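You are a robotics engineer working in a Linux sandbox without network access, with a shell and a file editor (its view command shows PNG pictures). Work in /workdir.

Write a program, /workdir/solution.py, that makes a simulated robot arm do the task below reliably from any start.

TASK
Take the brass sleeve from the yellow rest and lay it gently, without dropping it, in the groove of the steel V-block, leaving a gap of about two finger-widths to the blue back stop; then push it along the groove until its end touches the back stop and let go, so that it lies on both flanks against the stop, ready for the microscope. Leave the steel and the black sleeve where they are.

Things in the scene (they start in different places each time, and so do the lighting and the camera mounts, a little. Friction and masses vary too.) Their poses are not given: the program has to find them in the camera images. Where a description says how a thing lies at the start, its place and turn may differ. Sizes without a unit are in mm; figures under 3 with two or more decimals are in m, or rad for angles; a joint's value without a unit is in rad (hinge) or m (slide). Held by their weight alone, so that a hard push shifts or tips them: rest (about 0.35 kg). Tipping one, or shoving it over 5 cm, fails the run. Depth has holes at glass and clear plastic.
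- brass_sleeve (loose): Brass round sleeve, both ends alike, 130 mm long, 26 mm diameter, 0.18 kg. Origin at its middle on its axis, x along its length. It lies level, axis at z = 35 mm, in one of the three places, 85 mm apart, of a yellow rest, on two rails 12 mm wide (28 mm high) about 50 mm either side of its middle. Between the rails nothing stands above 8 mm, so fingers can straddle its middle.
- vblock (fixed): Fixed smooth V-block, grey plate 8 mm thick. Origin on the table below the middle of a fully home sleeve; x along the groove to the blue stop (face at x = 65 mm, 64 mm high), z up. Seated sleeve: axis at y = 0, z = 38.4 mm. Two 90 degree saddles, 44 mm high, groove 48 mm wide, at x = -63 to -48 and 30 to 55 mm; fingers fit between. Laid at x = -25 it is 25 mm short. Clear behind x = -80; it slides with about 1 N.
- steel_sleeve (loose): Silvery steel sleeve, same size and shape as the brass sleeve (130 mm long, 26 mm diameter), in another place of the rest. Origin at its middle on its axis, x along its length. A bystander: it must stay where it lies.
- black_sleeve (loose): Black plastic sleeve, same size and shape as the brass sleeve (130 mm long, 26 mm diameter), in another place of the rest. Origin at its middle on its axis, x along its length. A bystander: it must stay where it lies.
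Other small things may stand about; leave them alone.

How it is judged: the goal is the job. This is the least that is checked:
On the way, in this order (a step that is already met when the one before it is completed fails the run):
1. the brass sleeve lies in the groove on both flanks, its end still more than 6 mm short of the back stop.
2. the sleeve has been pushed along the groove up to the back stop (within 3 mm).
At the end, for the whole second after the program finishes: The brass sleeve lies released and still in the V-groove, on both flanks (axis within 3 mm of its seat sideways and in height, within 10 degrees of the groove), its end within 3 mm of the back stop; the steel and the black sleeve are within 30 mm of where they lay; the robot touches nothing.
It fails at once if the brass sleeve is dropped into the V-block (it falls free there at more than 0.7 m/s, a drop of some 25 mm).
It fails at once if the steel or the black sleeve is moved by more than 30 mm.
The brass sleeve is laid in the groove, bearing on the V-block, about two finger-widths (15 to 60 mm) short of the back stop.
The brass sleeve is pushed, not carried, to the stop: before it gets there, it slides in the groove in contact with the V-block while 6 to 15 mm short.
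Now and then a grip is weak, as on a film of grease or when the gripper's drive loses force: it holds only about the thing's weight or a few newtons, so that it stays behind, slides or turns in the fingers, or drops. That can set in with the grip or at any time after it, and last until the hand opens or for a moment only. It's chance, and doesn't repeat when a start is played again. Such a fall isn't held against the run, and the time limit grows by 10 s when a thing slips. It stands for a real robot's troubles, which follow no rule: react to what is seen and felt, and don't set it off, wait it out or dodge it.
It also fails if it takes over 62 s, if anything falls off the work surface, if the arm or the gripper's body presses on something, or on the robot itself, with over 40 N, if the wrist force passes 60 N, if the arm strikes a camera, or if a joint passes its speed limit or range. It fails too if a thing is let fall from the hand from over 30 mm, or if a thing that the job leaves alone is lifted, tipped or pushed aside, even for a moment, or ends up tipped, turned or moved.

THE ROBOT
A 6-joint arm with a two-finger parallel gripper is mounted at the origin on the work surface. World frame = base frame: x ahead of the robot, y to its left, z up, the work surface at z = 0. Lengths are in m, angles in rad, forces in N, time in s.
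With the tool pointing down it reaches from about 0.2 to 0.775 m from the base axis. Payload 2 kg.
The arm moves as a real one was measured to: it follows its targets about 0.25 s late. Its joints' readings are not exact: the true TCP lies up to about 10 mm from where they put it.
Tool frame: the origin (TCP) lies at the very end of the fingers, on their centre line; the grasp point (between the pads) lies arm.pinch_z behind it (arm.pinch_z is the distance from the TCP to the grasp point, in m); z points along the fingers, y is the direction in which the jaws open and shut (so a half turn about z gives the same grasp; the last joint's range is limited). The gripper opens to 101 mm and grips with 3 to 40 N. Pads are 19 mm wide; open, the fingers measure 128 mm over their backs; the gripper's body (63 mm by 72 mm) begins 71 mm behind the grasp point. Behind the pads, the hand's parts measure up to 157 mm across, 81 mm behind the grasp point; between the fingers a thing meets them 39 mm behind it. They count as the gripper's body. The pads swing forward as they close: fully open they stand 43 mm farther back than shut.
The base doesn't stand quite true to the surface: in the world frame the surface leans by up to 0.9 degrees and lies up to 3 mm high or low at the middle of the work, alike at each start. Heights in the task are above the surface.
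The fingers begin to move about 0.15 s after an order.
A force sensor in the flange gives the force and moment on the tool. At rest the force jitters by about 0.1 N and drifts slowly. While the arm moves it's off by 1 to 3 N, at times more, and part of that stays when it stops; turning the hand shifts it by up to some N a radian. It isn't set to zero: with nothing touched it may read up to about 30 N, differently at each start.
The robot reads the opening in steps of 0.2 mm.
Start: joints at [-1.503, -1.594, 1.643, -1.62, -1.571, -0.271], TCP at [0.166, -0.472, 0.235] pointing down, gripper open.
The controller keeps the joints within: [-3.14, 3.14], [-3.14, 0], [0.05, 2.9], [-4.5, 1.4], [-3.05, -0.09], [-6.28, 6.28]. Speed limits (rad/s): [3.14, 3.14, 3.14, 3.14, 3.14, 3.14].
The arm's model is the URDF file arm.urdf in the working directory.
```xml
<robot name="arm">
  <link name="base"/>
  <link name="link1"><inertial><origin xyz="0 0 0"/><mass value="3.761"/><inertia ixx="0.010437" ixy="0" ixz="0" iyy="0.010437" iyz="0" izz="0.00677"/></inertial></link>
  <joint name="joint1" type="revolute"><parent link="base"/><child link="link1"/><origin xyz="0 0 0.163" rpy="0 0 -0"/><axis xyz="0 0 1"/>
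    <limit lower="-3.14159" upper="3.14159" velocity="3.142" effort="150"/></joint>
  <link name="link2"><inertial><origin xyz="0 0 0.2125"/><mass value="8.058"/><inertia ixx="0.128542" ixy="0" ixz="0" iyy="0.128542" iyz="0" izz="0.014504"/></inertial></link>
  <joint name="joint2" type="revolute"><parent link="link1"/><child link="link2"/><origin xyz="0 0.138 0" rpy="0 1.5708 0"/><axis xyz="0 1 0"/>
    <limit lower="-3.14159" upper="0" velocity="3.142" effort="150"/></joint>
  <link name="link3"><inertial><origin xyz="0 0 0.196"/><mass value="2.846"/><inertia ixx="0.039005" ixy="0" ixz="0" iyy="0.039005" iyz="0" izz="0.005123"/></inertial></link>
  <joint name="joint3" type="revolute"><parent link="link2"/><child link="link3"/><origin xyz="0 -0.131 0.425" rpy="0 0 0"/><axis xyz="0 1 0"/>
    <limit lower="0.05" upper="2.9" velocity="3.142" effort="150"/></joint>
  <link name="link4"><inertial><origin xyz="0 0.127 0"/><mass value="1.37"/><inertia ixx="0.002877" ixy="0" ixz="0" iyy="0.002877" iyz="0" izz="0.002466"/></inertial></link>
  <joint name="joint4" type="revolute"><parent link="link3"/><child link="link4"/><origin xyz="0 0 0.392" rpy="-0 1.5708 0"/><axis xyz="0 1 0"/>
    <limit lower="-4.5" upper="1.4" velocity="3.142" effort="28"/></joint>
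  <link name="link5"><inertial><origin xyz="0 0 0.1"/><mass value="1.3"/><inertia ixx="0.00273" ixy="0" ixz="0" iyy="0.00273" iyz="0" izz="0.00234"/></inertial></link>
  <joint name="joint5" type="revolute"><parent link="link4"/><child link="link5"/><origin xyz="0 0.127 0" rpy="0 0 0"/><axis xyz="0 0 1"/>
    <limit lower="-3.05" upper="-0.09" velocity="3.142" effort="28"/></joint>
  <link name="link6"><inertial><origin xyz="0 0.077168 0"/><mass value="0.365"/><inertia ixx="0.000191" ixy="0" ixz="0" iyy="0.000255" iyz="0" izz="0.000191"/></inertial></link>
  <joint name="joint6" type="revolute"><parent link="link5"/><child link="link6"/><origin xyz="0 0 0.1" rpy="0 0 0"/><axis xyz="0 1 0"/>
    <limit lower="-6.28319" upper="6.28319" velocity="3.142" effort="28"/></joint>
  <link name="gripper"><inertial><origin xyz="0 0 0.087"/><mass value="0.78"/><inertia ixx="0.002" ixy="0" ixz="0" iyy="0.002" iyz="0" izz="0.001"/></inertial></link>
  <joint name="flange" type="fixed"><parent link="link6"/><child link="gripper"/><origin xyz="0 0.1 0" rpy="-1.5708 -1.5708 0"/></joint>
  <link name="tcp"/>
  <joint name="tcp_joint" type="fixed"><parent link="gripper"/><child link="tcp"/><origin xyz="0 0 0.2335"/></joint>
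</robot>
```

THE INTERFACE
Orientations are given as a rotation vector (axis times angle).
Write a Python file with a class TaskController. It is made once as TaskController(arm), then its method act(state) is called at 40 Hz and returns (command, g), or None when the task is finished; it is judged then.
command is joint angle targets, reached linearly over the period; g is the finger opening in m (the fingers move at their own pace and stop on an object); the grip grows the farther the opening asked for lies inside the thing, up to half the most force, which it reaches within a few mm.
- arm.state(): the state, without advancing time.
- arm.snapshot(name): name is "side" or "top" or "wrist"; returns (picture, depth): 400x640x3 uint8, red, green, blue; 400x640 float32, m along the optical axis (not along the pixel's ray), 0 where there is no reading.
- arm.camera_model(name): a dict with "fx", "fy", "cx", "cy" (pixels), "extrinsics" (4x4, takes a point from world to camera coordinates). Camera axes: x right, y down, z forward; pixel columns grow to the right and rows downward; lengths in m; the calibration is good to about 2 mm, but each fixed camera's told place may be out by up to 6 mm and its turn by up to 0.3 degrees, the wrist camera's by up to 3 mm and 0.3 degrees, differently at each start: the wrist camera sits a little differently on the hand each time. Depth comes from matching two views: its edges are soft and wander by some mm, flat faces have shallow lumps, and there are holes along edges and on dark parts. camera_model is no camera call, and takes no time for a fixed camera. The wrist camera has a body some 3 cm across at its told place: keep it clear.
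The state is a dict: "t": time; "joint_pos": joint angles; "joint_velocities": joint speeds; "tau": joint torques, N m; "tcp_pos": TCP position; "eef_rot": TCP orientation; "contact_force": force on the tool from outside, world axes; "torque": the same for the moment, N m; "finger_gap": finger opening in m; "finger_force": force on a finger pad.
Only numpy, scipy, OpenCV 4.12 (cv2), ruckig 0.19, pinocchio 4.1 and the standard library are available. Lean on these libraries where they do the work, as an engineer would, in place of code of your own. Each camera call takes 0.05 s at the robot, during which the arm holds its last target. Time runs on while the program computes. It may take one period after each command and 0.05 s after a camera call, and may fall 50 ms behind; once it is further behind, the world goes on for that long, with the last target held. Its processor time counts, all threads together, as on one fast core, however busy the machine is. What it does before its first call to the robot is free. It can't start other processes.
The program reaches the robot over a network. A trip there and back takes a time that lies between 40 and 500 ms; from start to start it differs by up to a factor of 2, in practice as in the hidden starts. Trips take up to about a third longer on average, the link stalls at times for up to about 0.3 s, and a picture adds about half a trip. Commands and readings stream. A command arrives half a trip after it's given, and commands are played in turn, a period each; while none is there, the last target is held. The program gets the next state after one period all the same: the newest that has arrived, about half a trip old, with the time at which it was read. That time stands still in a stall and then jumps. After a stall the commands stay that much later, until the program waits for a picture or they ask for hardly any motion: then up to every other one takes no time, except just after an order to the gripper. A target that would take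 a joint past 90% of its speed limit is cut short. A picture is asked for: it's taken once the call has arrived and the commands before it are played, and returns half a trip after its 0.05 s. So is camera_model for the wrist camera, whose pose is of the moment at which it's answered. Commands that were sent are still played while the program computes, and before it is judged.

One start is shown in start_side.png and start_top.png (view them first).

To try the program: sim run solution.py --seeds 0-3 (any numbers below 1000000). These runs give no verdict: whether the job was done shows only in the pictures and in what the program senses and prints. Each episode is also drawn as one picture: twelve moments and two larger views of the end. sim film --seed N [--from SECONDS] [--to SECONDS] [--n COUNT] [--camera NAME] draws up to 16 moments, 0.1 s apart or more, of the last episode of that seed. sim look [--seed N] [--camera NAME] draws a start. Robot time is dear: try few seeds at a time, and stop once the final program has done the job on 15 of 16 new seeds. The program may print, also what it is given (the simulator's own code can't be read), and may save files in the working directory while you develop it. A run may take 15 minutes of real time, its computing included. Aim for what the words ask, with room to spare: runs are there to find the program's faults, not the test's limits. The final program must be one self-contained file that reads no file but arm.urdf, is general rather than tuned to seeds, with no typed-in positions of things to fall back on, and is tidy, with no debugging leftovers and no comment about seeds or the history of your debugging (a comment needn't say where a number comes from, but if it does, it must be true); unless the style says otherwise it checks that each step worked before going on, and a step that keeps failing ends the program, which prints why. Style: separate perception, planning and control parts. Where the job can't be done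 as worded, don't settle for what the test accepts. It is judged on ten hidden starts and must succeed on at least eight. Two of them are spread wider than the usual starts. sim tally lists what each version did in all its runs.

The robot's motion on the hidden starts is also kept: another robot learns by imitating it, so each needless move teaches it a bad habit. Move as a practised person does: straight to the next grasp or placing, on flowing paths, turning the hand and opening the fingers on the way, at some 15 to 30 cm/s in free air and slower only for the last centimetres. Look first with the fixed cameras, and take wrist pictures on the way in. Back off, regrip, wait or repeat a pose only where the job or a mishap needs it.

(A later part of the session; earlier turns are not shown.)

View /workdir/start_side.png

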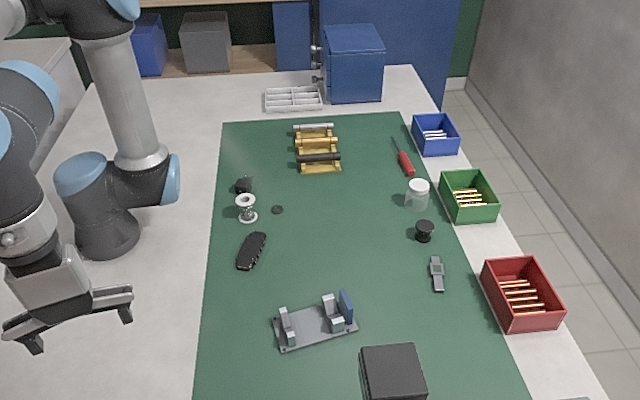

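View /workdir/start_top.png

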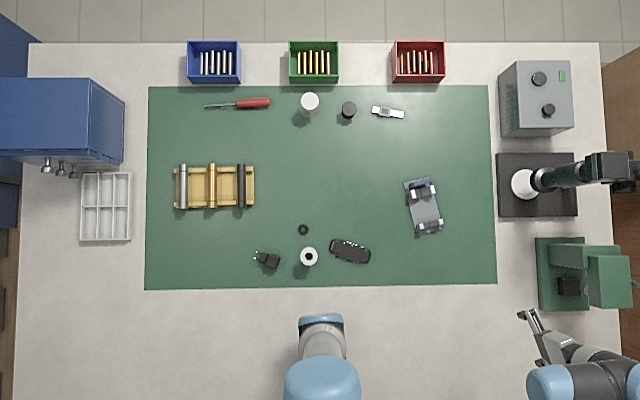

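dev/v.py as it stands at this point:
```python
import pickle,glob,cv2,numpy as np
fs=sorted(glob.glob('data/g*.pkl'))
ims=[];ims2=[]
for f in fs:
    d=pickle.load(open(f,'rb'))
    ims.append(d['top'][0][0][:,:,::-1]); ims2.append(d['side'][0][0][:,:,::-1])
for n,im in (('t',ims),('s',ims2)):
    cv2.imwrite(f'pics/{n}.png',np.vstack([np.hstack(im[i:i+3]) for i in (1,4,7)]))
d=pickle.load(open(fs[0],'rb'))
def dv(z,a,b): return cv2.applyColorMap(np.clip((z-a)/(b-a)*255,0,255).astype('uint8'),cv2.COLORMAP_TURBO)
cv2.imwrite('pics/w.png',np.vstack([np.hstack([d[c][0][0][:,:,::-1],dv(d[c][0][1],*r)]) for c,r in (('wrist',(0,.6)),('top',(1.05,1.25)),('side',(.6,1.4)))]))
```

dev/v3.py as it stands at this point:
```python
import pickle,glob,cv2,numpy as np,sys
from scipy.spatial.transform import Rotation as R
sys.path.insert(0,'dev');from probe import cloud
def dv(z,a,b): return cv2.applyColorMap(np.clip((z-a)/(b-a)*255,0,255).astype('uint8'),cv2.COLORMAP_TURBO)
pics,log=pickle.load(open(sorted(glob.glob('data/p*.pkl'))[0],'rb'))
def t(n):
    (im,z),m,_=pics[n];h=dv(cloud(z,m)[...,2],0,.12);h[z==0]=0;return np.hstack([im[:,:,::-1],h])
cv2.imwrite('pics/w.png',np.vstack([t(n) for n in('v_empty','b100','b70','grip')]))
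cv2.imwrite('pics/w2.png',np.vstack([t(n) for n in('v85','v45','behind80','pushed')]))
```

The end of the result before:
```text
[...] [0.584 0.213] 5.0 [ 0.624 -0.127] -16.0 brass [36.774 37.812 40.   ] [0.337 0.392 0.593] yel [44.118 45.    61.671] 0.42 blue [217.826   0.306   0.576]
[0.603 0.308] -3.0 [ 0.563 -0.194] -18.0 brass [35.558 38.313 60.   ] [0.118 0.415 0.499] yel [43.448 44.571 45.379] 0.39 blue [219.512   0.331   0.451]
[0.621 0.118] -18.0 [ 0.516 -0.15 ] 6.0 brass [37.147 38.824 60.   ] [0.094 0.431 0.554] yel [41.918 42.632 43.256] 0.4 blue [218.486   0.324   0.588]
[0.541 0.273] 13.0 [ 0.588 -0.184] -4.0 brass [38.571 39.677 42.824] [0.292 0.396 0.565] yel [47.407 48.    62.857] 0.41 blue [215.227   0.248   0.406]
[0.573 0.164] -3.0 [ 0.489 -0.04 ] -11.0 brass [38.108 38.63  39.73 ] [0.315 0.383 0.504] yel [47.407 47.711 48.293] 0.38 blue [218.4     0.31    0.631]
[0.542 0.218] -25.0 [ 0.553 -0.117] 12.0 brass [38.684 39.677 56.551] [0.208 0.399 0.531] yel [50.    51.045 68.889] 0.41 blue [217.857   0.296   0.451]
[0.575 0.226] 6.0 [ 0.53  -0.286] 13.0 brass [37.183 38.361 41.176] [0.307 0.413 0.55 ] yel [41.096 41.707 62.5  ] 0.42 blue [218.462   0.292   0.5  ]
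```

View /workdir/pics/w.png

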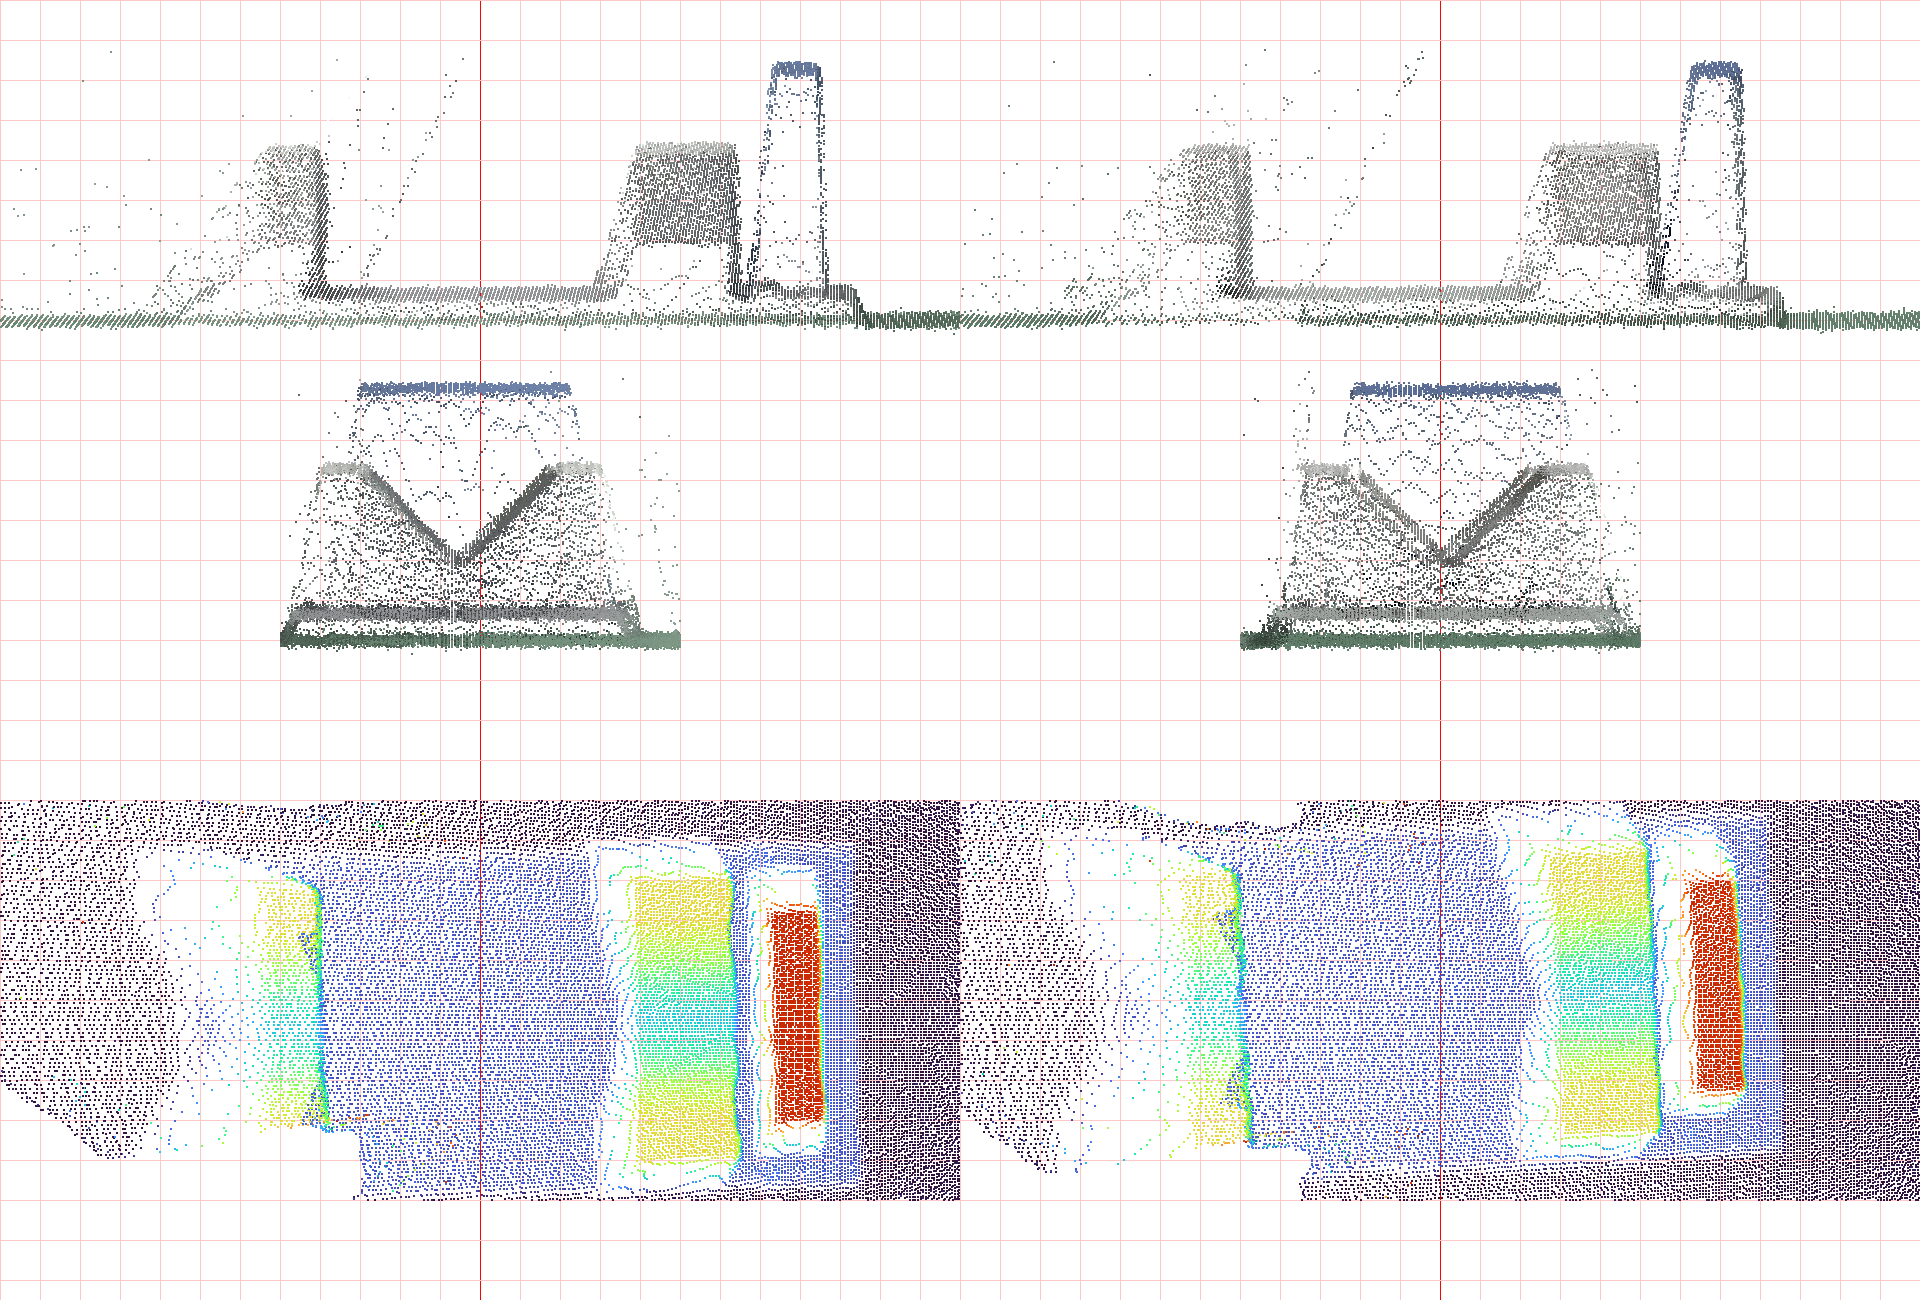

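```bash
cd /workdir; cat > solution.py <<'E'
"""Lay the brass sleeve in the V-block and push it home against the back stop.

The top camera finds the sleeve and the block, the wrist camera refines each on
the way in, and the wrist force ends the two contact moves. Units: m, rad, N, s.
A hand pose is the array (x, y, z, yaw, pitch) of the TCP, fingers down.
"""
from collections import deque
from dataclasses import dataclass

import cv2
import numpy as np
import pinocchio as pin
import ruckig
from scipy.optimize import least_squares
from scipy.spatial.transform import Rotation

cv2.setNumThreads(1)

DT = 1 / 40
UP = np.array([0.0, 0.0, 1.0])

# Sleeve, and V-block in its own frame.
RADIUS, LENGTH = 0.013, 0.130
SEAT_Z = 0.0384
SADDLES_X = ((-0.063, -0.048), (0.030, 0.055))
SADDLE_HALF_WIDTH, SADDLE_Z, GROOVE_Z = 0.036, 0.044, 0.020
STOP_X, STOP_HALF_WIDTH, STOP_Z = (0.065, 0.077), 0.027, 0.064
PLATE_X, PLATE_HALF_WIDTH, PLATE_Z = (-0.070, 0.085), 0.040, 0.008
LAY_GAP = 0.025
LAY_GAP_RANGE = (0.018, 0.032)      # with a wider gap it slips off the front saddle

# Hand.
PAD_HALF_WIDTH, FINGER_THICKNESS = 0.0095, 0.014
PAD_SETBACK = 0.0025                # of pads that hold the sleeve, against shut ones
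OPEN, RELEASE, GRIP, SHUT = 0.056, 0.046, 0.016, 0.0
MOMENT_ARM = 0.32                   # wrist moment per newton across the fingertips
REACH = (0.22, 0.775)


class Mishap(Exception):
    """A step did not work; the job can be taken up again."""


class GiveUp(Exception):
    """The job cannot be finished."""


def unit(v):
    return v / np.linalg.norm(v)


def heading(v):
    return np.arctan2(v[1], v[0])


def to_frame(frame, points):
    """Points in the coordinates of a frame, given as a pin.SE3."""
    return (points - frame.translation) @ frame.rotation


# ---------------------------------------------------------------- perception

@dataclass
class Sleeve:
    """The part of a sleeve's axis that was seen, from one end to the other."""
    rear: np.ndarray
    front: np.ndarray

    @property
    def centre(self):
        return (self.rear + self.front) / 2

    @property
    def axis(self):
        return unit(self.front - self.rear)

    @property
    def length(self):
        return np.linalg.norm(self.front - self.rear)

    def facing(self, direction):
        return self if self.axis @ direction >= 0 else Sleeve(self.front, self.rear)

    def distance(self, points):
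        """Distance of points from the axis line."""
        return np.linalg.norm(np.cross(points - self.centre, self.axis), axis=-1)


class View:
    """One picture as world points with colour classes and heights above the surface."""

    def __init__(self, picture, depth, lens, camera, hand=None):
        self.hand = hand
        rows, cols = depth.shape
        u = ((np.arange(cols) - lens["cx"]) / lens["fx"]).astype(np.float32)
        v = ((np.arange(rows) - lens["cy"]) / lens["fy"]).astype(np.float32)
        local = cv2.merge([u * depth, v[:, None] * depth, depth])
        self.points = cv2.transform(local, camera.homogeneous[:3])
        self.valid = depth > 0
        window = np.ones((3, 3), np.uint8)
        step = cv2.dilate(depth, window) - cv2.erode(np.where(self.valid, depth, np.float32(9)), window)
        self.solid = self.valid & (step < 0.03 * depth)     # off the soft depth edges

        hsv = cv2.cvtColor(picture, cv2.COLOR_RGB2HSV)
        warm = cv2.inRange(hsv, (9, 55, 30), (31, 255, 255))
        self.warm = cv2.morphologyEx(warm, cv2.MORPH_CLOSE, window) > 0     # brass or yellow
        self.blue = cv2.inRange(hsv, (98, 35, 30), (122, 255, 255)) > 0
        self.saturation = hsv[..., 1]

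        self.plane = self._fit_surface()
        self.height = self.height_of(self.points)

    def _fit_surface(self):
        points = self.points[::6, ::6][self.solid[::6, ::6]].astype(float)
        middle = (0.5, 0.0) if self.hand is None else self.hand.translation[:2]
        span = 0.45 if self.hand is None else 0.25
        points = points[np.linalg.norm(points[:, :2] - middle, axis=1) < span]
        terms = np.c_[points[:, :2], np.ones(len(points))]
        plane = np.zeros(3)
        for band in (0.03, 0.01, 0.005, 0.003, 0.003):
            near = np.abs(terms @ plane - points[:, 2]) < band
            if near.sum() < 100:
                raise Mishap("the work surface is not in view")
            plane = np.linalg.lstsq(terms[near], points[near, 2], rcond=None)[0]
        return plane

    def height_of(self, points):
        a, b, c = self.plane.tolist()
        return points[..., 2] - a * points[..., 0] - b * points[..., 1] - c

    def on_surface(self, x, y, yaw):
        """A frame that lies on the surface."""
        z_axis = unit(np.r_[-self.plane[:2], 1.0])
        y_axis = unit(np.cross(z_axis, [np.cos(yaw), np.sin(yaw), 0.0]))
        rotation = np.column_stack([np.cross(y_axis, z_axis), y_axis, z_axis])
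        return pin.SE3(rotation, np.array([x, y, self.plane @ (x, y, 1.0)]))

    def around(self, centre, radius):
        """Mask of the points within a square about centre, seen from above."""
        return (self.valid & (np.abs(self.points[..., 0] - float(centre[0])) < radius)
                & (np.abs(self.points[..., 1] - float(centre[1])) < radius))

    def blobs(self, mask, least):
        """Flat pixel indices of each connected patch of at least so many pixels."""
        _, labels, stats, _ = cv2.connectedComponentsWithStats(mask.astype(np.uint8))
        pixels = np.flatnonzero(mask)
        labels = labels.ravel()[pixels]
        large = np.flatnonzero(stats[1:, cv2.CC_STAT_AREA] >= least) + 1
        return [pixels[labels == label] for label in large]

    def pick(self, pixels):
        return self.points.reshape(-1, 3)[pixels].astype(float)


def thinned(points, most):
    return points[::1 + len(points) // most].astype(float)


def outline_sleeve(points):
    """A rough sleeve under points on its upper side, and the width they cover."""
    mean = points.mean(axis=0)
    axes = np.linalg.eigh(np.cov(points.T))[1]
    axis = axes[:, 2]
    low, high = np.percentile((points - mean) @ axis, (0.5, 99.5))
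    side = unit(np.cross(UP, axis))
    width = np.ptp(np.percentile((points - mean) @ side, (2, 98)))
    mean = mean - 0.8 * RADIUS * np.cross(axis, side)
    return Sleeve(mean + low * axis, mean + high * axis), width


def find_sleeve(view, shortest=0.105, before=None):
    """The brass sleeve: a warm-coloured bar of its size, cut out at some height.

    The yellow rails have much the same colour. A close view tells them apart by
    height; in a far one they are dropped by comparison with an earlier view.
    """
    mask = view.valid & view.warm & (view.height < 0.10)
    levels = [0.024, 0.030, 0.036, 0.046]
    if before is not None:
        mask &= (view.height > 0.033) | (np.abs(view.height - before.height) > 0.009)
        levels.insert(0, 0.016)
    best, best_score = None, 0.0
    for level in levels:
        for pixels in view.blobs(mask & (view.height > level), 100):
            sleeve, width = outline_sleeve(view.pick(pixels[::1 + len(pixels) // 1500]))
            if not (shortest < sleeve.length < LENGTH + 0.018 and 0.011 < width < 0.036):
                continue
            score = np.median(view.saturation.ravel()[pixels]) * min(sleeve.length, LENGTH) * min(width, 0.02)
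            if score > best_score and np.hypot(*sleeve.centre[:2]) < REACH[1]:
                best, best_score = sleeve, score
    return best


def fit_sleeve(view, guess):
    """Fit a cylinder to a close view near a guess; None if no brass sleeve is there."""
    near = view.around(guess.centre, 0.11) & view.warm
    points, solid = view.points[near].astype(float), view.solid[near]
    sleeve = guess
    for band in (0.006, 0.0025):
        side = unit(np.cross(UP, sleeve.axis))
        crest = np.cross(sleeve.axis, side)
        local = (points - sleeve.centre) @ np.column_stack([sleeve.axis, side, crest])
        skin = np.abs(np.hypot(local[:, 1], local[:, 2]) - RADIUS) < band
        chosen = local[skin & solid & (local[:, 2] > 0.002) & (np.abs(local[:, 0]) < sleeve.length / 2)]
        if len(chosen) < 300:
            return None
        x, y, z = thinned(chosen, 1200).T
        fit = least_squares(lambda p: np.hypot(y - p[0] - p[1] * x, z - p[2] - p[3] * x) - RADIUS,
                            np.zeros(4), loss="soft_l1", f_scale=0.0005, x_scale=(1, 20, 1, 20), max_nfev=12)
        dy, slope_y, dz, slope_z = fit.x
        centre = sleeve.centre + dy * side + dz * crest
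        axis = unit(sleeve.axis + slope_y * side + slope_z * crest)
        sleeve = Sleeve(centre - axis * sleeve.length / 2, centre + axis * sleeve.length / 2)
    if np.median(np.abs(fit.fun)) > 0.001:
        return None
    on_crest = (np.abs(sleeve.distance(points) - RADIUS) < 0.0015) & ((points - centre) @ crest > 0.009)
    along = np.sort((points[on_crest] - centre) @ axis)
    if len(along) < 100:
        return None
    return Sleeve(centre + along[4] * axis, centre + along[-5] * axis)


def held_sleeve(view):
    """The sleeve in the fingers, in hand coordinates, placed by the end that the camera sees."""
    near = view.around(view.hand.translation, 0.12) & view.warm & view.solid
    points = view.points[near].astype(float)
    local = to_frame(view.hand, points)
    between = (np.abs(local[:, 1]) < RADIUS) & (local[:, 2] < 0.004 + 0.8 * np.abs(local[:, 0]))
    between &= view.height_of(points) > 0.03
    if between.sum() < 300:
        return None
    seen = fit_sleeve(view, outline_sleeve(thinned(points[between], 1500))[0])
    if seen is None:
        return None
    seen = Sleeve(*to_frame(view.hand, np.array([seen.rear, seen.front]))).facing((1, 0, 0))
    return Sleeve(seen.front - LENGTH * seen.axis, seen.front)


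def pad_offset(view, gap):
    """How far the wrist camera misplaces the open pads, in hand coordinates."""
    x, y, z = to_frame(view.hand, view.points[view.around(view.hand.translation, 0.06)]).T
    pads = (z > -0.036) & (z < -0.022) & (np.abs(x) < 0.016)
    beyond = np.abs(y) - gap / 2
    edge = pads & (beyond > 0.004) & (beyond < 0.008) & (x > 0.003)
    if edge.sum() < 30:
        return np.zeros(3)
    front = np.median(x[edge])
    faces = pads & (np.abs(beyond) < 0.006) & (x < front - 0.003) & (x > front - 0.012)
    left, right = y[faces & (y < 0)], y[faces & (y > 0)]
    if min(len(left), len(right)) < 15:
        return np.zeros(3)
    return np.clip([front - PAD_HALF_WIDTH, (np.median(left) + np.median(right)) / 2, 0.0], -0.005, 0.005)


def block_distance(points):
    """Signed distance from the V-block of points given in its frame."""
    x, y, z = points[..., 0], np.abs(points[..., 1]), points[..., 2]

    def box(span, half_width, top):
        d = np.stack([np.abs(x - np.mean(span)) - np.ptp(span) / 2, y - half_width, z - top])
        return np.linalg.norm(np.maximum(d, 0), axis=0) + np.minimum(d.max(axis=0), 0)

    flank = (z - GROOVE_Z - y) / np.sqrt(2)
    parts = [np.maximum(box(span, SADDLE_HALF_WIDTH, SADDLE_Z), flank) for span in SADDLES_X]
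    parts += [box(STOP_X, STOP_HALF_WIDTH, STOP_Z), box(PLATE_X, PLATE_HALF_WIDTH, PLATE_Z)]
    return np.min(parts, axis=0)


def align_block(frame, points, scales):
    """Shift and turn a block frame on the surface until the points lie on the block."""
    def moved(p):
        return pin.SE3(pin.rpy.rpyToMatrix(0.0, 0.0, p[3]), np.array(p[:3]))

    local = to_frame(frame, points)
    p = np.zeros(4)
    for scale in scales:
        fit = least_squares(lambda p: block_distance(to_frame(moved(p), local)), p, loss="cauchy",
                            f_scale=scale, x_scale=(1, 1, 1, 20), ftol=1e-3, max_nfev=10)
        p = fit.x
    return frame * moved(p), fit.fun


def find_block(view):
    """The V-block in a far view: a small blue top with two saddles in line before it."""
    tops = view.valid & view.blue & (np.abs(view.height - STOP_Z) < 0.02)
    best, best_score = None, 0.0
    for pixels in view.blobs(tops, 15):
        top = view.pick(pixels)
        stop = top.mean(axis=0)
        if np.ptp(top[:, :2], axis=0).max() > 0.085 or np.hypot(*stop[:2]) > REACH[1] + 0.08:
            continue
        near = view.around(stop, 0.16) & (view.height > 0.025) & (view.height < 0.075)
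        points = thinned(view.points[near], 700)
        for yaw in np.radians(np.arange(-180, 180, 4)):
            origin = stop[:2] - np.mean(STOP_X) * np.array([np.cos(yaw), np.sin(yaw)])
            frame = view.on_surface(*origin, yaw)
            local = to_frame(frame, points)
            over = local[(np.abs(local[:, 0]) < 0.08) & (np.abs(local[:, 1]) < 0.05)]
            hit = np.abs(block_distance(over)) < 0.006
            rear, front = np.sum(hit & (over[:, 0] < 0)), np.sum(hit & (np.abs(over[:, 0] - 0.04) < 0.018))
            score = np.sqrt(rear * front) * (hit.sum() / max(len(hit), 1)) ** 2 * near.sum() / len(points)
            if score > best_score:
                best, best_score = (frame, frame.translation + over @ frame.rotation.T), score
    if best is None:
        return None
    frame, misfit = align_block(*best, scales=(0.004,))
    if np.median(np.abs(misfit)) > 0.004:
        return None
    return view.on_surface(*frame.translation[:2], heading(frame.rotation[:, 0]))


def fit_block(view, guess):
    """Refine the block's frame from a close view; None if it does not fit."""
    frame = view.on_surface(*guess.translation[:2], heading(guess.rotation[:, 0]))
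    mask = view.around(frame.translation, 0.12) & ~view.warm & (view.height > 0.003) & (view.height < 0.068)
    points, solid = view.points[mask].astype(float), view.solid[mask]
    local, in_hand = to_frame(frame, points), to_frame(view.hand, points)
    keep = (np.abs(local[:, 0]) < 0.10) & (np.abs(local[:, 1]) < 0.055)
    keep &= (in_hand[:, 2] > 0.012) | (in_hand[:, 0] > 0.075)
    raised = keep & solid & (local[:, 2] > 0.018)
    stop = raised & view.blue[mask] & (local[:, 2] > STOP_Z - 0.006)
    if raised.sum() < 500 or stop.sum() < 100:
        return None
    centre = local[stop].mean(axis=0) - (np.mean(STOP_X), 0.0, STOP_Z)
    frame = frame * pin.SE3(np.eye(3), centre)
    sample = np.vstack([thinned(points[raised], 1000), thinned(points[keep & ~raised], 1000)])
    frame, misfit = align_block(frame, sample, scales=(0.002, 0.0007))
    return frame if np.median(np.abs(misfit)) < 0.0015 else None


def standing_things(view):
    """(x, y, height) of whatever stands on the surface in a far view."""
    height = cv2.medianBlur(np.where(view.valid, view.height, np.float32(0)), 3)
    mask = view.valid & (height > 0.015)
    return np.c_[view.points[mask][:, :2], height[mask]]


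# ------------------------------------------------------------------ planning

def hand_frame(pose):
    rotation = pin.rpy.rpyToMatrix(0.0, pose[4], pose[3]) @ np.diag([1.0, -1.0, -1.0])
    return pin.SE3(rotation, np.array(pose[:3]))


def hand_pose(position, direction, near_yaw):
    """The pose whose x axis runs along direction, its yaw unwrapped to lie near near_yaw."""
    yaw = near_yaw + (heading(direction) - near_yaw + np.pi) % (2 * np.pi) - np.pi
    return np.r_[position, yaw, -np.arcsin(direction[2])]


def shifted(pose, offset):
    return pose + np.r_[offset, 0.0, 0.0]


class Kinematics:
    def __init__(self):
        self.model = pin.buildModelFromUrdf("arm.urdf")
        self.data = self.model.createData()
        self.tcp = self.model.getFrameId("tcp")

    def solve(self, pose, q):
        goal = hand_frame(pose)
        for _ in range(8):
            pin.framesForwardKinematics(self.model, self.data, q)
            error = pin.log6(self.data.oMf[self.tcp].actInv(goal)).vector
            if np.linalg.norm(error) < 1e-6:
                return q
            q = q + np.linalg.solve(pin.computeFrameJacobian(self.model, self.data, q, self.tcp), error)
        raise GiveUp("a pose is out of the arm's reach")


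@dataclass
class Leg:
    """A straight move that sets off when the one before has `blend` left to go."""
    goal: np.ndarray
    speed: float = 0.25
    blend: float = 0.0


def progress(distance, speed):
    """Distance covered at each period of a jerk-limited move from rest to rest."""
    move = ruckig.InputParameter(1)
    move.current_position, move.target_position = [0.0], [distance]
    move.max_velocity, move.max_acceleration, move.max_jerk = [speed], [0.8], [6.0]
    trajectory = ruckig.Trajectory(1)
    ruckig.Ruckig(1).calculate(move, trajectory)
    times = np.minimum(np.arange(DT, trajectory.duration + DT, DT), trajectory.duration)
    return np.array([trajectory.at_time(t)[0][0] for t in times])


def plan_path(start, legs):
    """Poses, one a period, of overlapping legs; each leg ends after the one before."""
    weights = np.array([1.0, 1.0, 1.0, 0.2, 0.2])
    pieces, corner, begin, left = [], start, 0, np.zeros(0)
    for leg in legs:
        step = leg.goal - corner
        distance = np.linalg.norm(step * weights)
        if distance < 1e-4:
            continue
        covered = progress(distance, leg.speed)
        begin += max(int(np.sum(left > leg.blend)), len(left) - int(0.7 * len(covered)))
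        pieces.append((begin, np.diff(covered, prepend=0.0)[:, None] * step / distance))
        corner, left = leg.goal, distance - covered
    steps = np.zeros((begin + len(left) + 1, 5))
    for begin, piece in pieces:
        steps[begin:begin + len(piece)] += piece
    return start + np.cumsum(steps, axis=0)


def nearest_on_segment(a, b, points):
    along = np.clip((points - a) @ (b - a) / max((b - a) @ (b - a), 1e-9), 0.0, 1.0)
    return a + np.multiply.outer(along, b - a)


def plan_travel(start, goal, things, floor, width):
    """Legs up, over whatever stands within `width` of the way, and down to the goal."""
    a, b = start[:2], goal[:2]
    if np.linalg.norm(b - a) < 0.03:
        return [Leg(goal)]
    low = things[things[:, 2] < 0.16]       # above that: the arm itself and machines off the work area
    beside = np.linalg.norm(low[:, :2] - nearest_on_segment(a, b, low[:, :2]), axis=1) < width
    cruise = floor + low[beside, 2].max(initial=0.05) + 0.025
    rise, over = start.copy(), goal.copy()
    rise[2], over[2] = max(start[2], cruise), max(goal[2] + 0.01, cruise)
    legs = [Leg(rise, 0.2), Leg(over, 0.27, blend=min(0.035, 0.55 * (rise[2] - start[2]))),
            Leg(goal, 0.15, blend=0.04)]
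    closest = nearest_on_segment(a, b, np.zeros(2))
    if np.linalg.norm(closest) < min(0.26, np.linalg.norm(a), np.linalg.norm(b)) - 0.005:
        detour = (rise + over) / 2
        detour[:2] = 0.36 * unit(closest)
        legs.insert(1, Leg(detour, 0.27, legs[1].blend))
        legs[2].blend = 0.05
    return legs


def plan_grasp(view, sleeve, pinch, near_yaw):
    """The grasp pose and opening nearest the sleeve's middle that leave room for the fingers."""
    depth = pinch + PAD_SETBACK
    mask = view.around(sleeve.centre, 0.08) & view.solid
    points = view.points[mask].astype(float)
    points = points[(to_frame(view.hand, points)[:, 2] > 0) & (sleeve.distance(points) > RADIUS + 0.003)]
    for shift in (0.0, 0.008, -0.008, 0.016, 0.024, 0.032):
        pose = hand_pose(sleeve.centre + shift * sleeve.axis, sleeve.axis, near_yaw)
        frame = hand_frame(pose)
        x, y, z = np.abs(to_frame(frame, points) * (1, 1, 0)).T + to_frame(frame, points).T * [[0], [0], [1]]
        for opening in (OPEN, 0.044, 0.035):
            under = np.sort(z[(x < PAD_HALF_WIDTH + 0.003) & (y < opening / 2 + FINGER_THICKNESS + 0.002)])
            room = min(under[5] if len(under) > 5 else 1.0, view.height_of(pose[:3])) - 0.003
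            if room > 0.007:
                return shifted(pose, min(depth, room) * frame.rotation[:, 2]), opening
    raise Mishap("there is no room for the fingers beside the sleeve")


def plan_lay(held, centre, axis, near_yaw):
    """The hand pose that puts the held sleeve at centre, along axis."""
    pose = hand_pose(centre, axis, near_yaw)
    pose[4] += np.clip(-np.arcsin(held.axis[2]), -0.5, 0.5)
    return shifted(pose, -hand_frame(pose).rotation @ held.centre)


# ------------------------------------------------------------------- control

class Robot:
    """Streams hand poses and reads the sensors. Its generators yield once a period."""

    def __init__(self, arm):
        self.arm = arm
        self.kinematics = Kinematics()
        self.readings = deque(maxlen=8)
        self.update(arm.state())
        self.q = np.array(self.state["joint_pos"], float)
        self.pose = hand_pose(self.hand.translation, self.hand.rotation[:, 0], 0.0)
        self.opening = self.state["finger_gap"]
        self.bias = np.zeros(6)
        self.top = arm.camera_model("top")
        self.wrist = arm.camera_model("wrist")
        self.mount = self.hand.inverse() * pin.SE3(np.array(self.wrist["extrinsics"])).inverse()

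    def update(self, state):
        self.state = state
        self.hand = pin.SE3(Rotation.from_rotvec(state["eef_rot"]).as_matrix(), np.array(state["tcp_pos"]))
        self.readings.append(np.r_[state["contact_force"], state["torque"]])

    def tare(self):
        self.bias = np.mean(self.readings, axis=0)

    @property
    def wrench(self):
        return (self.readings[-1] + self.readings[-2]) / 2 - self.bias

    def resistance(self, direction):
        """Force on the fingertips against a level direction; the moment shows it best."""
        return self.wrench[3:] @ np.cross(UP, direction) / MOMENT_ARM

    def bumped(self):
        return np.linalg.norm(self.wrench[:3]) > 10.0

    def holding(self):
        return 0.022 < self.state["finger_gap"] < 0.029

    def lag(self):
        return np.linalg.norm(self.hand.translation - self.pose[:3])

    def command(self, pose):
        self.q = self.kinematics.solve(pose, self.q)
        self.pose = pose

    def move(self, legs, contact=None, brake=None, within=0.0):
        """Follow legs until the hand is `within` of their end; True unless cut short.

        On contact() the hand stops where it is; on brake() it slows down along its path.
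        """
        path = plan_path(self.pose, legs)
        index, rate, braking = 0.0, 1.0, False
        deadline = None
        while True:
            if contact is not None and contact():
                self.command(np.r_[self.hand.translation, self.pose[3:]])
                return False
            braking = braking or (brake is not None and brake())
            if braking:
                rate -= DT / 0.2
                if rate <= 0:
                    return False
            if index >= len(path) - 1 and not braking:
                deadline = deadline or self.state["t"] + 1.5
                if not within or self.lag() < within or self.state["t"] > deadline:
                    return True
            index = min(index + rate, len(path) - 1)
            whole = int(index)
            self.command(path[whole] + (index - whole) * (path[min(whole + 1, len(path) - 1)] - path[whole]))
            yield

    def wait(self, seconds, until=lambda: False):
        """Hold still; True as soon as until() holds."""
        deadline = self.state["t"] + seconds
        while not until():
            if self.state["t"] > deadline:
                return False
            yield
        return True

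    def look_from_top(self):
        picture, depth = self.arm.snapshot("top")
        return View(picture, depth, self.top, pin.SE3(np.array(self.top["extrinsics"])).inverse())

    def look(self, calibrate=False):
        """A wrist view. With calibrate, the camera's mount is first set right by the open pads."""
        picture, depth = self.arm.snapshot("wrist")
        self.update(self.arm.state())
        view = View(picture, depth, self.wrist, self.hand * self.mount, self.hand)
        if calibrate:
            self.mount = pin.SE3(np.eye(3), -pad_offset(view, self.state["finger_gap"])) * self.mount
            view = View(picture, depth, self.wrist, self.hand * self.mount, self.hand)
        return view


class TaskController:
    """Runs the job step by step, and takes it up again after a mishap."""

    def __init__(self, arm):
        self.robot = Robot(arm)
        self.pinch = arm.pinch_z
        self.overview = self.things = self.block = self.home = None
        self.floor = 0.0
        self.job = self.run()

    def act(self, state):
        self.robot.update(state)
        try:
            next(self.job)
        except StopIteration:
            return None
        except (GiveUp, Mishap) as reason:
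            self.report(f"giving up: {reason}")
            return None
        return self.robot.q, self.robot.opening

    def report(self, text):
        print(f"{self.robot.state['t']:5.1f} s  {text}")

    def run(self):
        sleeve = yield from self.survey()
        for _ in range(5):
            try:
                if sleeve is None:
                    sleeve = yield from self.search()
                if not self.lies_ready(sleeve):
                    yield from self.pick(sleeve)
                    yield from self.lay()
                yield from self.push_home()
                return
            except Mishap as mishap:
                self.report(mishap)
                sleeve = None
        raise GiveUp("too many mishaps")

    # -- finding things

    def survey(self):
        for _ in range(3):
            view = self.robot.look_from_top()
            sleeve, block = find_sleeve(view), find_block(view)
            if sleeve is not None and block is not None:
                self.overview, self.things, self.block = view, standing_things(view), block
                return sleeve
            yield
        raise GiveUp("the top camera does not find the " + ("V-block" if sleeve else "brass sleeve"))

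    def search(self):
        """Find a sleeve that got away: from where the hand is, else from higher up and aside."""
        robot = self.robot
        robot.opening = OPEN
        yield from robot.wait(0.4)
        clear = robot.pose.copy()
        clear[2], clear[4] = max(clear[2], self.floor + 0.08), 0.0
        high = np.r_[clear[:2], self.floor + 0.25, clear[3:]]
        bearing = heading(high) - np.copysign(0.9, heading(high))
        aside = np.r_[0.36 * np.cos(bearing), 0.36 * np.sin(bearing), high[2], bearing, 0.0]
        for pose in (clear, high, aside):
            yield from robot.move([Leg(pose)], within=0.004)
            sleeve = (find_sleeve(robot.look(), shortest=0.07)
                      or find_sleeve(robot.look_from_top(), shortest=0.08, before=self.overview))
            if sleeve is not None:
                return sleeve
        raise GiveUp("the brass sleeve is not to be seen within reach")

    def seated(self, sleeve):
        ends = to_frame(self.block, np.array([sleeve.rear, sleeve.front]))
        return np.abs(ends[:, 1:] - (0.0, SEAT_Z)).max() < 0.003

    def lies_ready(self, sleeve):
        return False

    def travel(self, goal, width):
        return plan_travel(self.robot.pose, goal, self.things, self.floor, width)

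    # -- the steps of the job

    def pick(self, sleeve):
        robot = self.robot
        robot.opening = OPEN
        first = self.home is None
        for _ in range(4):
            sleeve = sleeve.facing(self.block.rotation[:, 0])
            hover = hand_pose(sleeve.centre + 0.05 * UP, unit(sleeve.axis * (1, 1, 0)), robot.pose[3])
            yield from robot.move(self.travel(hover, 0.06), within=0.004)
            view = robot.look(calibrate=first)
            sleeve = find_sleeve(view, shortest=0.07)
            if sleeve is None:
                raise Mishap("the sleeve is not under the hand")
            fitted = fit_sleeve(view, sleeve)
            if fitted is not None and abs(fitted.length - LENGTH) < 0.008:
                break
        else:
            raise Mishap("the sleeve cannot be seen whole")
        sleeve = fitted.facing(robot.hand.rotation[:, 0])
        self.floor = sleeve.centre[2] - view.height_of(sleeve.centre)
        if first:
            self.home = sleeve

        grasp, robot.opening = plan_grasp(view, sleeve, self.pinch, robot.pose[3])
        above = shifted(grasp, -0.035 * hand_frame(grasp).rotation[:, 2])
        robot.tare()
        if not (yield from robot.move([Leg(above, 0.15), Leg(grasp, 0.10, blend=0.012)],
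                                      contact=robot.bumped, within=0.006)):
            raise Mishap("the fingers met something on the way down")
        robot.opening = GRIP
        yield from robot.wait(1.5, lambda: robot.state["finger_gap"] < 0.022
                              or robot.holding() and robot.state["finger_force"] > 10.0)
        if not robot.holding() or robot.state["finger_force"] < 10.0:
            raise Mishap("the grip did not take")
        self.report("sleeve gripped")

    def lay(self):
        robot = self.robot
        spot = np.array([-LAY_GAP, 0.0, SEAT_Z])
        hover = hand_pose(self.block.act(spot), unit(self.block.rotation[:, 0] * (1, 1, 0)), robot.pose[3])
        hover[2] = self.floor + 0.068
        for _ in range(3):
            if not (yield from robot.move(self.travel(hover, 0.08), brake=lambda: not robot.holding(), within=0.003)):
                raise Mishap("the sleeve slipped out of the fingers")
            view = robot.look()
            held, block = held_sleeve(view), fit_block(view, self.block)
            if held is None or block is None:
                continue
            self.block = block
            seat = plan_lay(held, block.act(spot), block.rotation[:, 0], robot.pose[3])
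            if (yield from self.set_down(seat)):
                break
        else:
            raise Mishap("the sleeve cannot be laid in the groove")
        robot.opening = RELEASE
        yield from robot.wait(1.0, lambda: robot.state["finger_gap"] > 0.028)

    def set_down(self, seat):
        """Lower the held sleeve until it bears; True if that is at the expected height."""
        robot = self.robot

        def above_seat():
            return robot.hand.translation[2] - seat[2]

        def touched():
            return robot.wrench[2] > (3.0 if above_seat() < 0.003 else 8.0)

        robot.tare()
        legs = [Leg(shifted(seat, 0.028 * UP), 0.12), Leg(shifted(seat, 0.0015 * UP), 0.07, blend=0.01),
                Leg(shifted(seat, -0.005 * UP), 0.004, blend=0.001)]
        yield from robot.move(legs, contact=touched, brake=lambda: not robot.holding(), within=0.0003)
        if not robot.holding():
            raise Mishap("the sleeve slipped out of the fingers")
        self.report(f"set down {above_seat() * 1000:+.1f} mm from the expected height")
        return touched() and above_seat() < 0.005

    def gap_to_stop(self):
        """From behind the block: the gap between sleeve and stop, if the sleeve lies in the groove."""
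        guess = Sleeve(*(self.block.act(np.array([x, 0.0, SEAT_Z])) for x in (-0.09, 0.04)))
        sleeve = fit_sleeve(self.robot.look(), guess)
        if sleeve is None or not self.seated(sleeve):
            raise Mishap("the sleeve does not lie in the groove")
        return STOP_X[0] - LENGTH - to_frame(self.block, sleeve.rear)[0]

    def push_home(self):
        robot, block = self.robot, self.block
        along = block.rotation[:, 0]

        def behind(gap, lift=0.0):
            """The pose of shut fingers at the rear end of a sleeve that is gap short of the stop."""
            x = STOP_X[0] - gap - LENGTH - PAD_HALF_WIDTH
            return hand_pose(block.act(np.array([x, 0.0, SEAT_Z - RADIUS + lift])), along, robot.pose[3])

        def shut_once_clear():
            if to_frame(block, robot.hand.translation)[2] > SEAT_Z + RADIUS:
                robot.opening = SHUT
            return robot.bumped()

        over, start = behind(LAY_GAP + 0.014, lift=0.04), behind(LAY_GAP + 0.014)
        rise = np.r_[robot.pose[:2], over[2], robot.pose[3:]]
        yield from robot.move([], within=0.0)
        legs = [Leg(rise, 0.2), Leg(over, 0.2, blend=0.018), Leg(start, 0.12, blend=0.008)]
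        if not (yield from robot.move(legs, contact=shut_once_clear, within=0.003)):
            raise Mishap("the fingers met something behind the block")
        gap = self.gap_to_stop()
        self.report(f"sleeve laid {gap * 1000:.1f} mm short of the stop")
        if not LAY_GAP_RANGE[0] < gap < LAY_GAP_RANGE[1]:
            raise Mishap("that is not the gap wanted")

        def short():
            return (behind(0.0)[:3] - robot.hand.translation) @ along

        def stopped():
            return robot.resistance(along) > (4.5 if short() < 0.004 else 12.0)

        for _ in range(3):
            robot.tare()
            legs = [Leg(behind(0.002, lift=0.0005), 0.04), Leg(behind(-0.005, lift=0.0007), 0.005, blend=0.001)]
            felt = not (yield from robot.move(legs, contact=stopped, within=0.0003))
            self.report(f"push ended {short() * 1000:+.1f} mm from the expected place, at {robot.resistance(along):.1f} N")
            back = shifted(robot.pose, -0.015 * along)
            yield from robot.move([Leg(back, 0.1), Leg(shifted(back, 0.05 * UP), 0.2, blend=0.008)], within=0.003)
            gap = self.gap_to_stop()
            if felt and gap < 0.0025:
                self.report(f"done: the stop was felt, and the gap is seen as {gap * 1000:.1f} mm")
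                return
            yield from robot.move([Leg(behind(gap + 0.008), 0.12)], within=0.003)
        raise GiveUp("the sleeve does not reach the stop")
E
cat > dev/off.py <<'E'
import pickle,glob,cv2,numpy as np,sys,time
sys.path.insert(0,'.');from solution import *
np.set_printoptions(precision=2,suppress=True,linewidth=160)
def mk(p):
    (im,z),m=p[:2];h=None
    if len(p)>2 and m['fx']<300:h=pin.SE3(Rotation.from_rotvec(p[2]['eef_rot']).as_matrix(),p[2]['tcp_pos'])
    return View(im,z,m,pin.SE3(m['extrinsics']).inverse(),h)
def T(f,*a,**k):
    t=time.process_time();r=f(*a,**k);print(f'[{f.__name__} {1e3*(time.process_time()-t):.0f}]',end='');return r
S=lambda s:s and (s.centre*1e3,round(np.degrees(heading(s.facing((1,0,0)).axis)),2),round(np.degrees(s.facing((1,0,0)).axis[2]),2),round(s.length*1e3,1))
B=lambda b:b is not None and (b.translation*1e3,round(np.degrees(heading(b.rotation[:,0])),2))
if __name__=='__main__':
  for f in sorted(glob.glob('data/g*.pkl')):
    v=T(mk,pickle.load(open(f,'rb'))['top']);print(S(T(find_sleeve,v)),B(T(find_block,v)))
  for f in sorted(glob.glob('data/p*.pkl')):
    pics,log=pickle.load(open(f,'rb'));v=mk(pics['top']);b=find_block(v);print(S(find_sleeve(v)),B(b))
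    for n in('b100','b70'):
        v=mk(pics[n]);s=T(find_sleeve,v,.07);s2=T(fit_sleeve,v,s);print(n,S(s),S(s2),T(pad_offset,v,.056)*1e3,T(plan_grasp,v,s2.facing((1,0,0)),.015,0))
    for n in('v_empty','v85','v45'):
        v=mk(pics[n]);b2=T(fit_block,v,b);print(n,B(b2),S(T(held_sleeve,v)))
    for n in('behind80','behind','end'):
        s=fit_sleeve(mk(pics[n]),Sleeve(*(b2.act(np.array([x,0,SEAT_Z])) for x in(-.09,.04))));print(n,s and to_frame(b2,np.array([s.rear,s.front])).ravel()*1e3)
E
OMP_NUM_THREADS=1 python3 dev/off.py | sed 's/np.float64//g;s/array//g'
```

```text
[mk 66][find_sleeve 20][find_block 175](([466.25, 149.44,  33.08]), (16.16), (0.59), (129.2)) (([623.46,   2.22,   2.69]), (18.27))
[mk 36][find_sleeve 15][find_block 152](([577.52,  70.67,  30.83]), (11.12), (-0.63), (128.4)) (([ 621.99, -247.43,   -0.4 ]), (-19.03))
[mk 17][find_sleeve 16][find_block 149](([419.73, 269.76,  32.43]), (-13.63), (-0.17), (127.4)) (([ 550.19, -167.18,    1.91]), (-8.64))
[mk 10][find_sleeve 16][find_block 158](([586.08, 212.93,  35.99]), (4.09), (1.03), (127.2)) (([ 626.52, -125.87,    6.51]), (-18.13))
[mk 9][find_sleeve 16][find_block 133](([606.04, 307.91,  36.43]), (-3.4), (1.11), (129.1)) (([ 565.4 , -194.3 ,    4.55]), (-17.88))
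[mk 11][find_sleeve 15][find_block 134](([621.53, 117.63,  38.76]), (-17.61), (0.14), (123.7)) (([ 518.73, -152.6 ,    9.65]), (2.85))
[mk 10][find_sleeve 18][find_block 142](([540.31, 273.06,  33.83]), (12.94), (1.45), (127.2)) (([ 590.37, -184.95,    4.59]), (-4.87))
[mk 10][find_sleeve 16][find_block 145](([576.81, 163.63,  26.96]), (-3.09), (0.59), (128.7)) (([490.93, -37.89,  -4.04]), (-10.83))
[mk 10][find_sleeve 15][find_block 131](([540.5 , 219.28,  27.42]), (-24.6), (1.7), (130.4)) (([ 556.07, -118.1 ,   -3.35]), (10.42))
[mk 9][find_sleeve 20][find_block 127](([578.66, 226.36,  34.02]), (6.06), (-1.03), (128.9)) (([ 531.4 , -287.91,    2.91]), (11.72))
(([466.25, 149.44,  33.08]), (16.16), (0.59), (129.2)) (([623.46,   2.22,   2.69]), (18.27))
[find_sleeve 30][fit_sleeve 24][pad_offset 8][plan_grasp 15]b100 (([473.15, 146.67,  41.77]), (17.81), (1.18), (130.0)) (([473.24, 146.79,  41.35]), (17.91), (1.28), (129.2)) [-1.31 -1.87  0.  ] (([ 0.47,  0.15,  0.02,  0.31, -0.02]), 0.056)
[find_sleeve 34][fit_sleeve 22][pad_offset 7][plan_grasp 14]b70 (([473.31, 146.27,  41.75]), (17.84), (1.21), (129.3)) (([472.97, 146.56,  41.33]), (17.8), (1.3), (129.2)) [-1.41 -1.86  0.  ] (([ 0.47,  0.15,  0.02,  0.31, -0.02]), 0.056)
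[fit_block 47][held_sleeve 2]v_empty (([631.51,  -1.55,   7.82]), (19.37)) None
[fit_block 37][held_sleeve 32]v85 (([631.58,  -1.45,   8.1 ]), (19.27)) (([  4.17,  -2.1 , -16.97]), (-1.25), (-1.06), (130.0))
[fit_block 40][held_sleeve 31]v45 (([631.49,  -1.48,   8.08]), (19.35)) (([  4.32,  -2.13, -16.98]), (-1.12), (-1.06), (130.0))
behind80 [-89.51   1.28  38.74   6.67   1.35  38.92]
behind [-89.78   1.2   38.84  -2.75   1.44  38.8 ]
end [-64.29   0.95  38.7   38.23   0.96  38.69]
(([606.04, 307.91,  36.43]), (-3.4), (1.11), (129.1)) (([ 565.4 , -194.3 ,    4.55]), (-17.88))
[find_sleeve 29][fit_sleeve 25][pad_offset 7][plan_grasp 13]b100 (([601.85, 312.05,  42.84]), (-2.29), (0.93), (130.0)) (([602.23, 312.61,  44.3 ]), (-1.98), (1.09), (128.4)) [-1.8   0.69  0.  ] (([ 0.6 ,  0.31,  0.03, -0.03, -0.02]), 0.056)
[find_sleeve 29][fit_sleeve 24][pad_offset 7][plan_grasp 14]b70 (([601.97, 311.96,  43.99]), (-2.36), (0.91), (130.1)) (([602.05, 312.46,  44.15]), (-2.09), (1.14), (129.1)) [-1.86  0.65  0.  ] (([ 0.6 ,  0.31,  0.03, -0.04, -0.02]), 0.056)
[fit_block 57][held_sleeve 1]v_empty (([ 562.56, -192.93,    6.6 ]), (-15.21)) None
[fit_block 39][held_sleeve 1]v85 (([ 562.35, -193.12,    6.89]), (-15.0)) None
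[fit_block 47][held_sleeve 1]v45 (([ 562.14, -192.54,    6.66]), (-15.15)) None
behind80 None
behind None
end None
```

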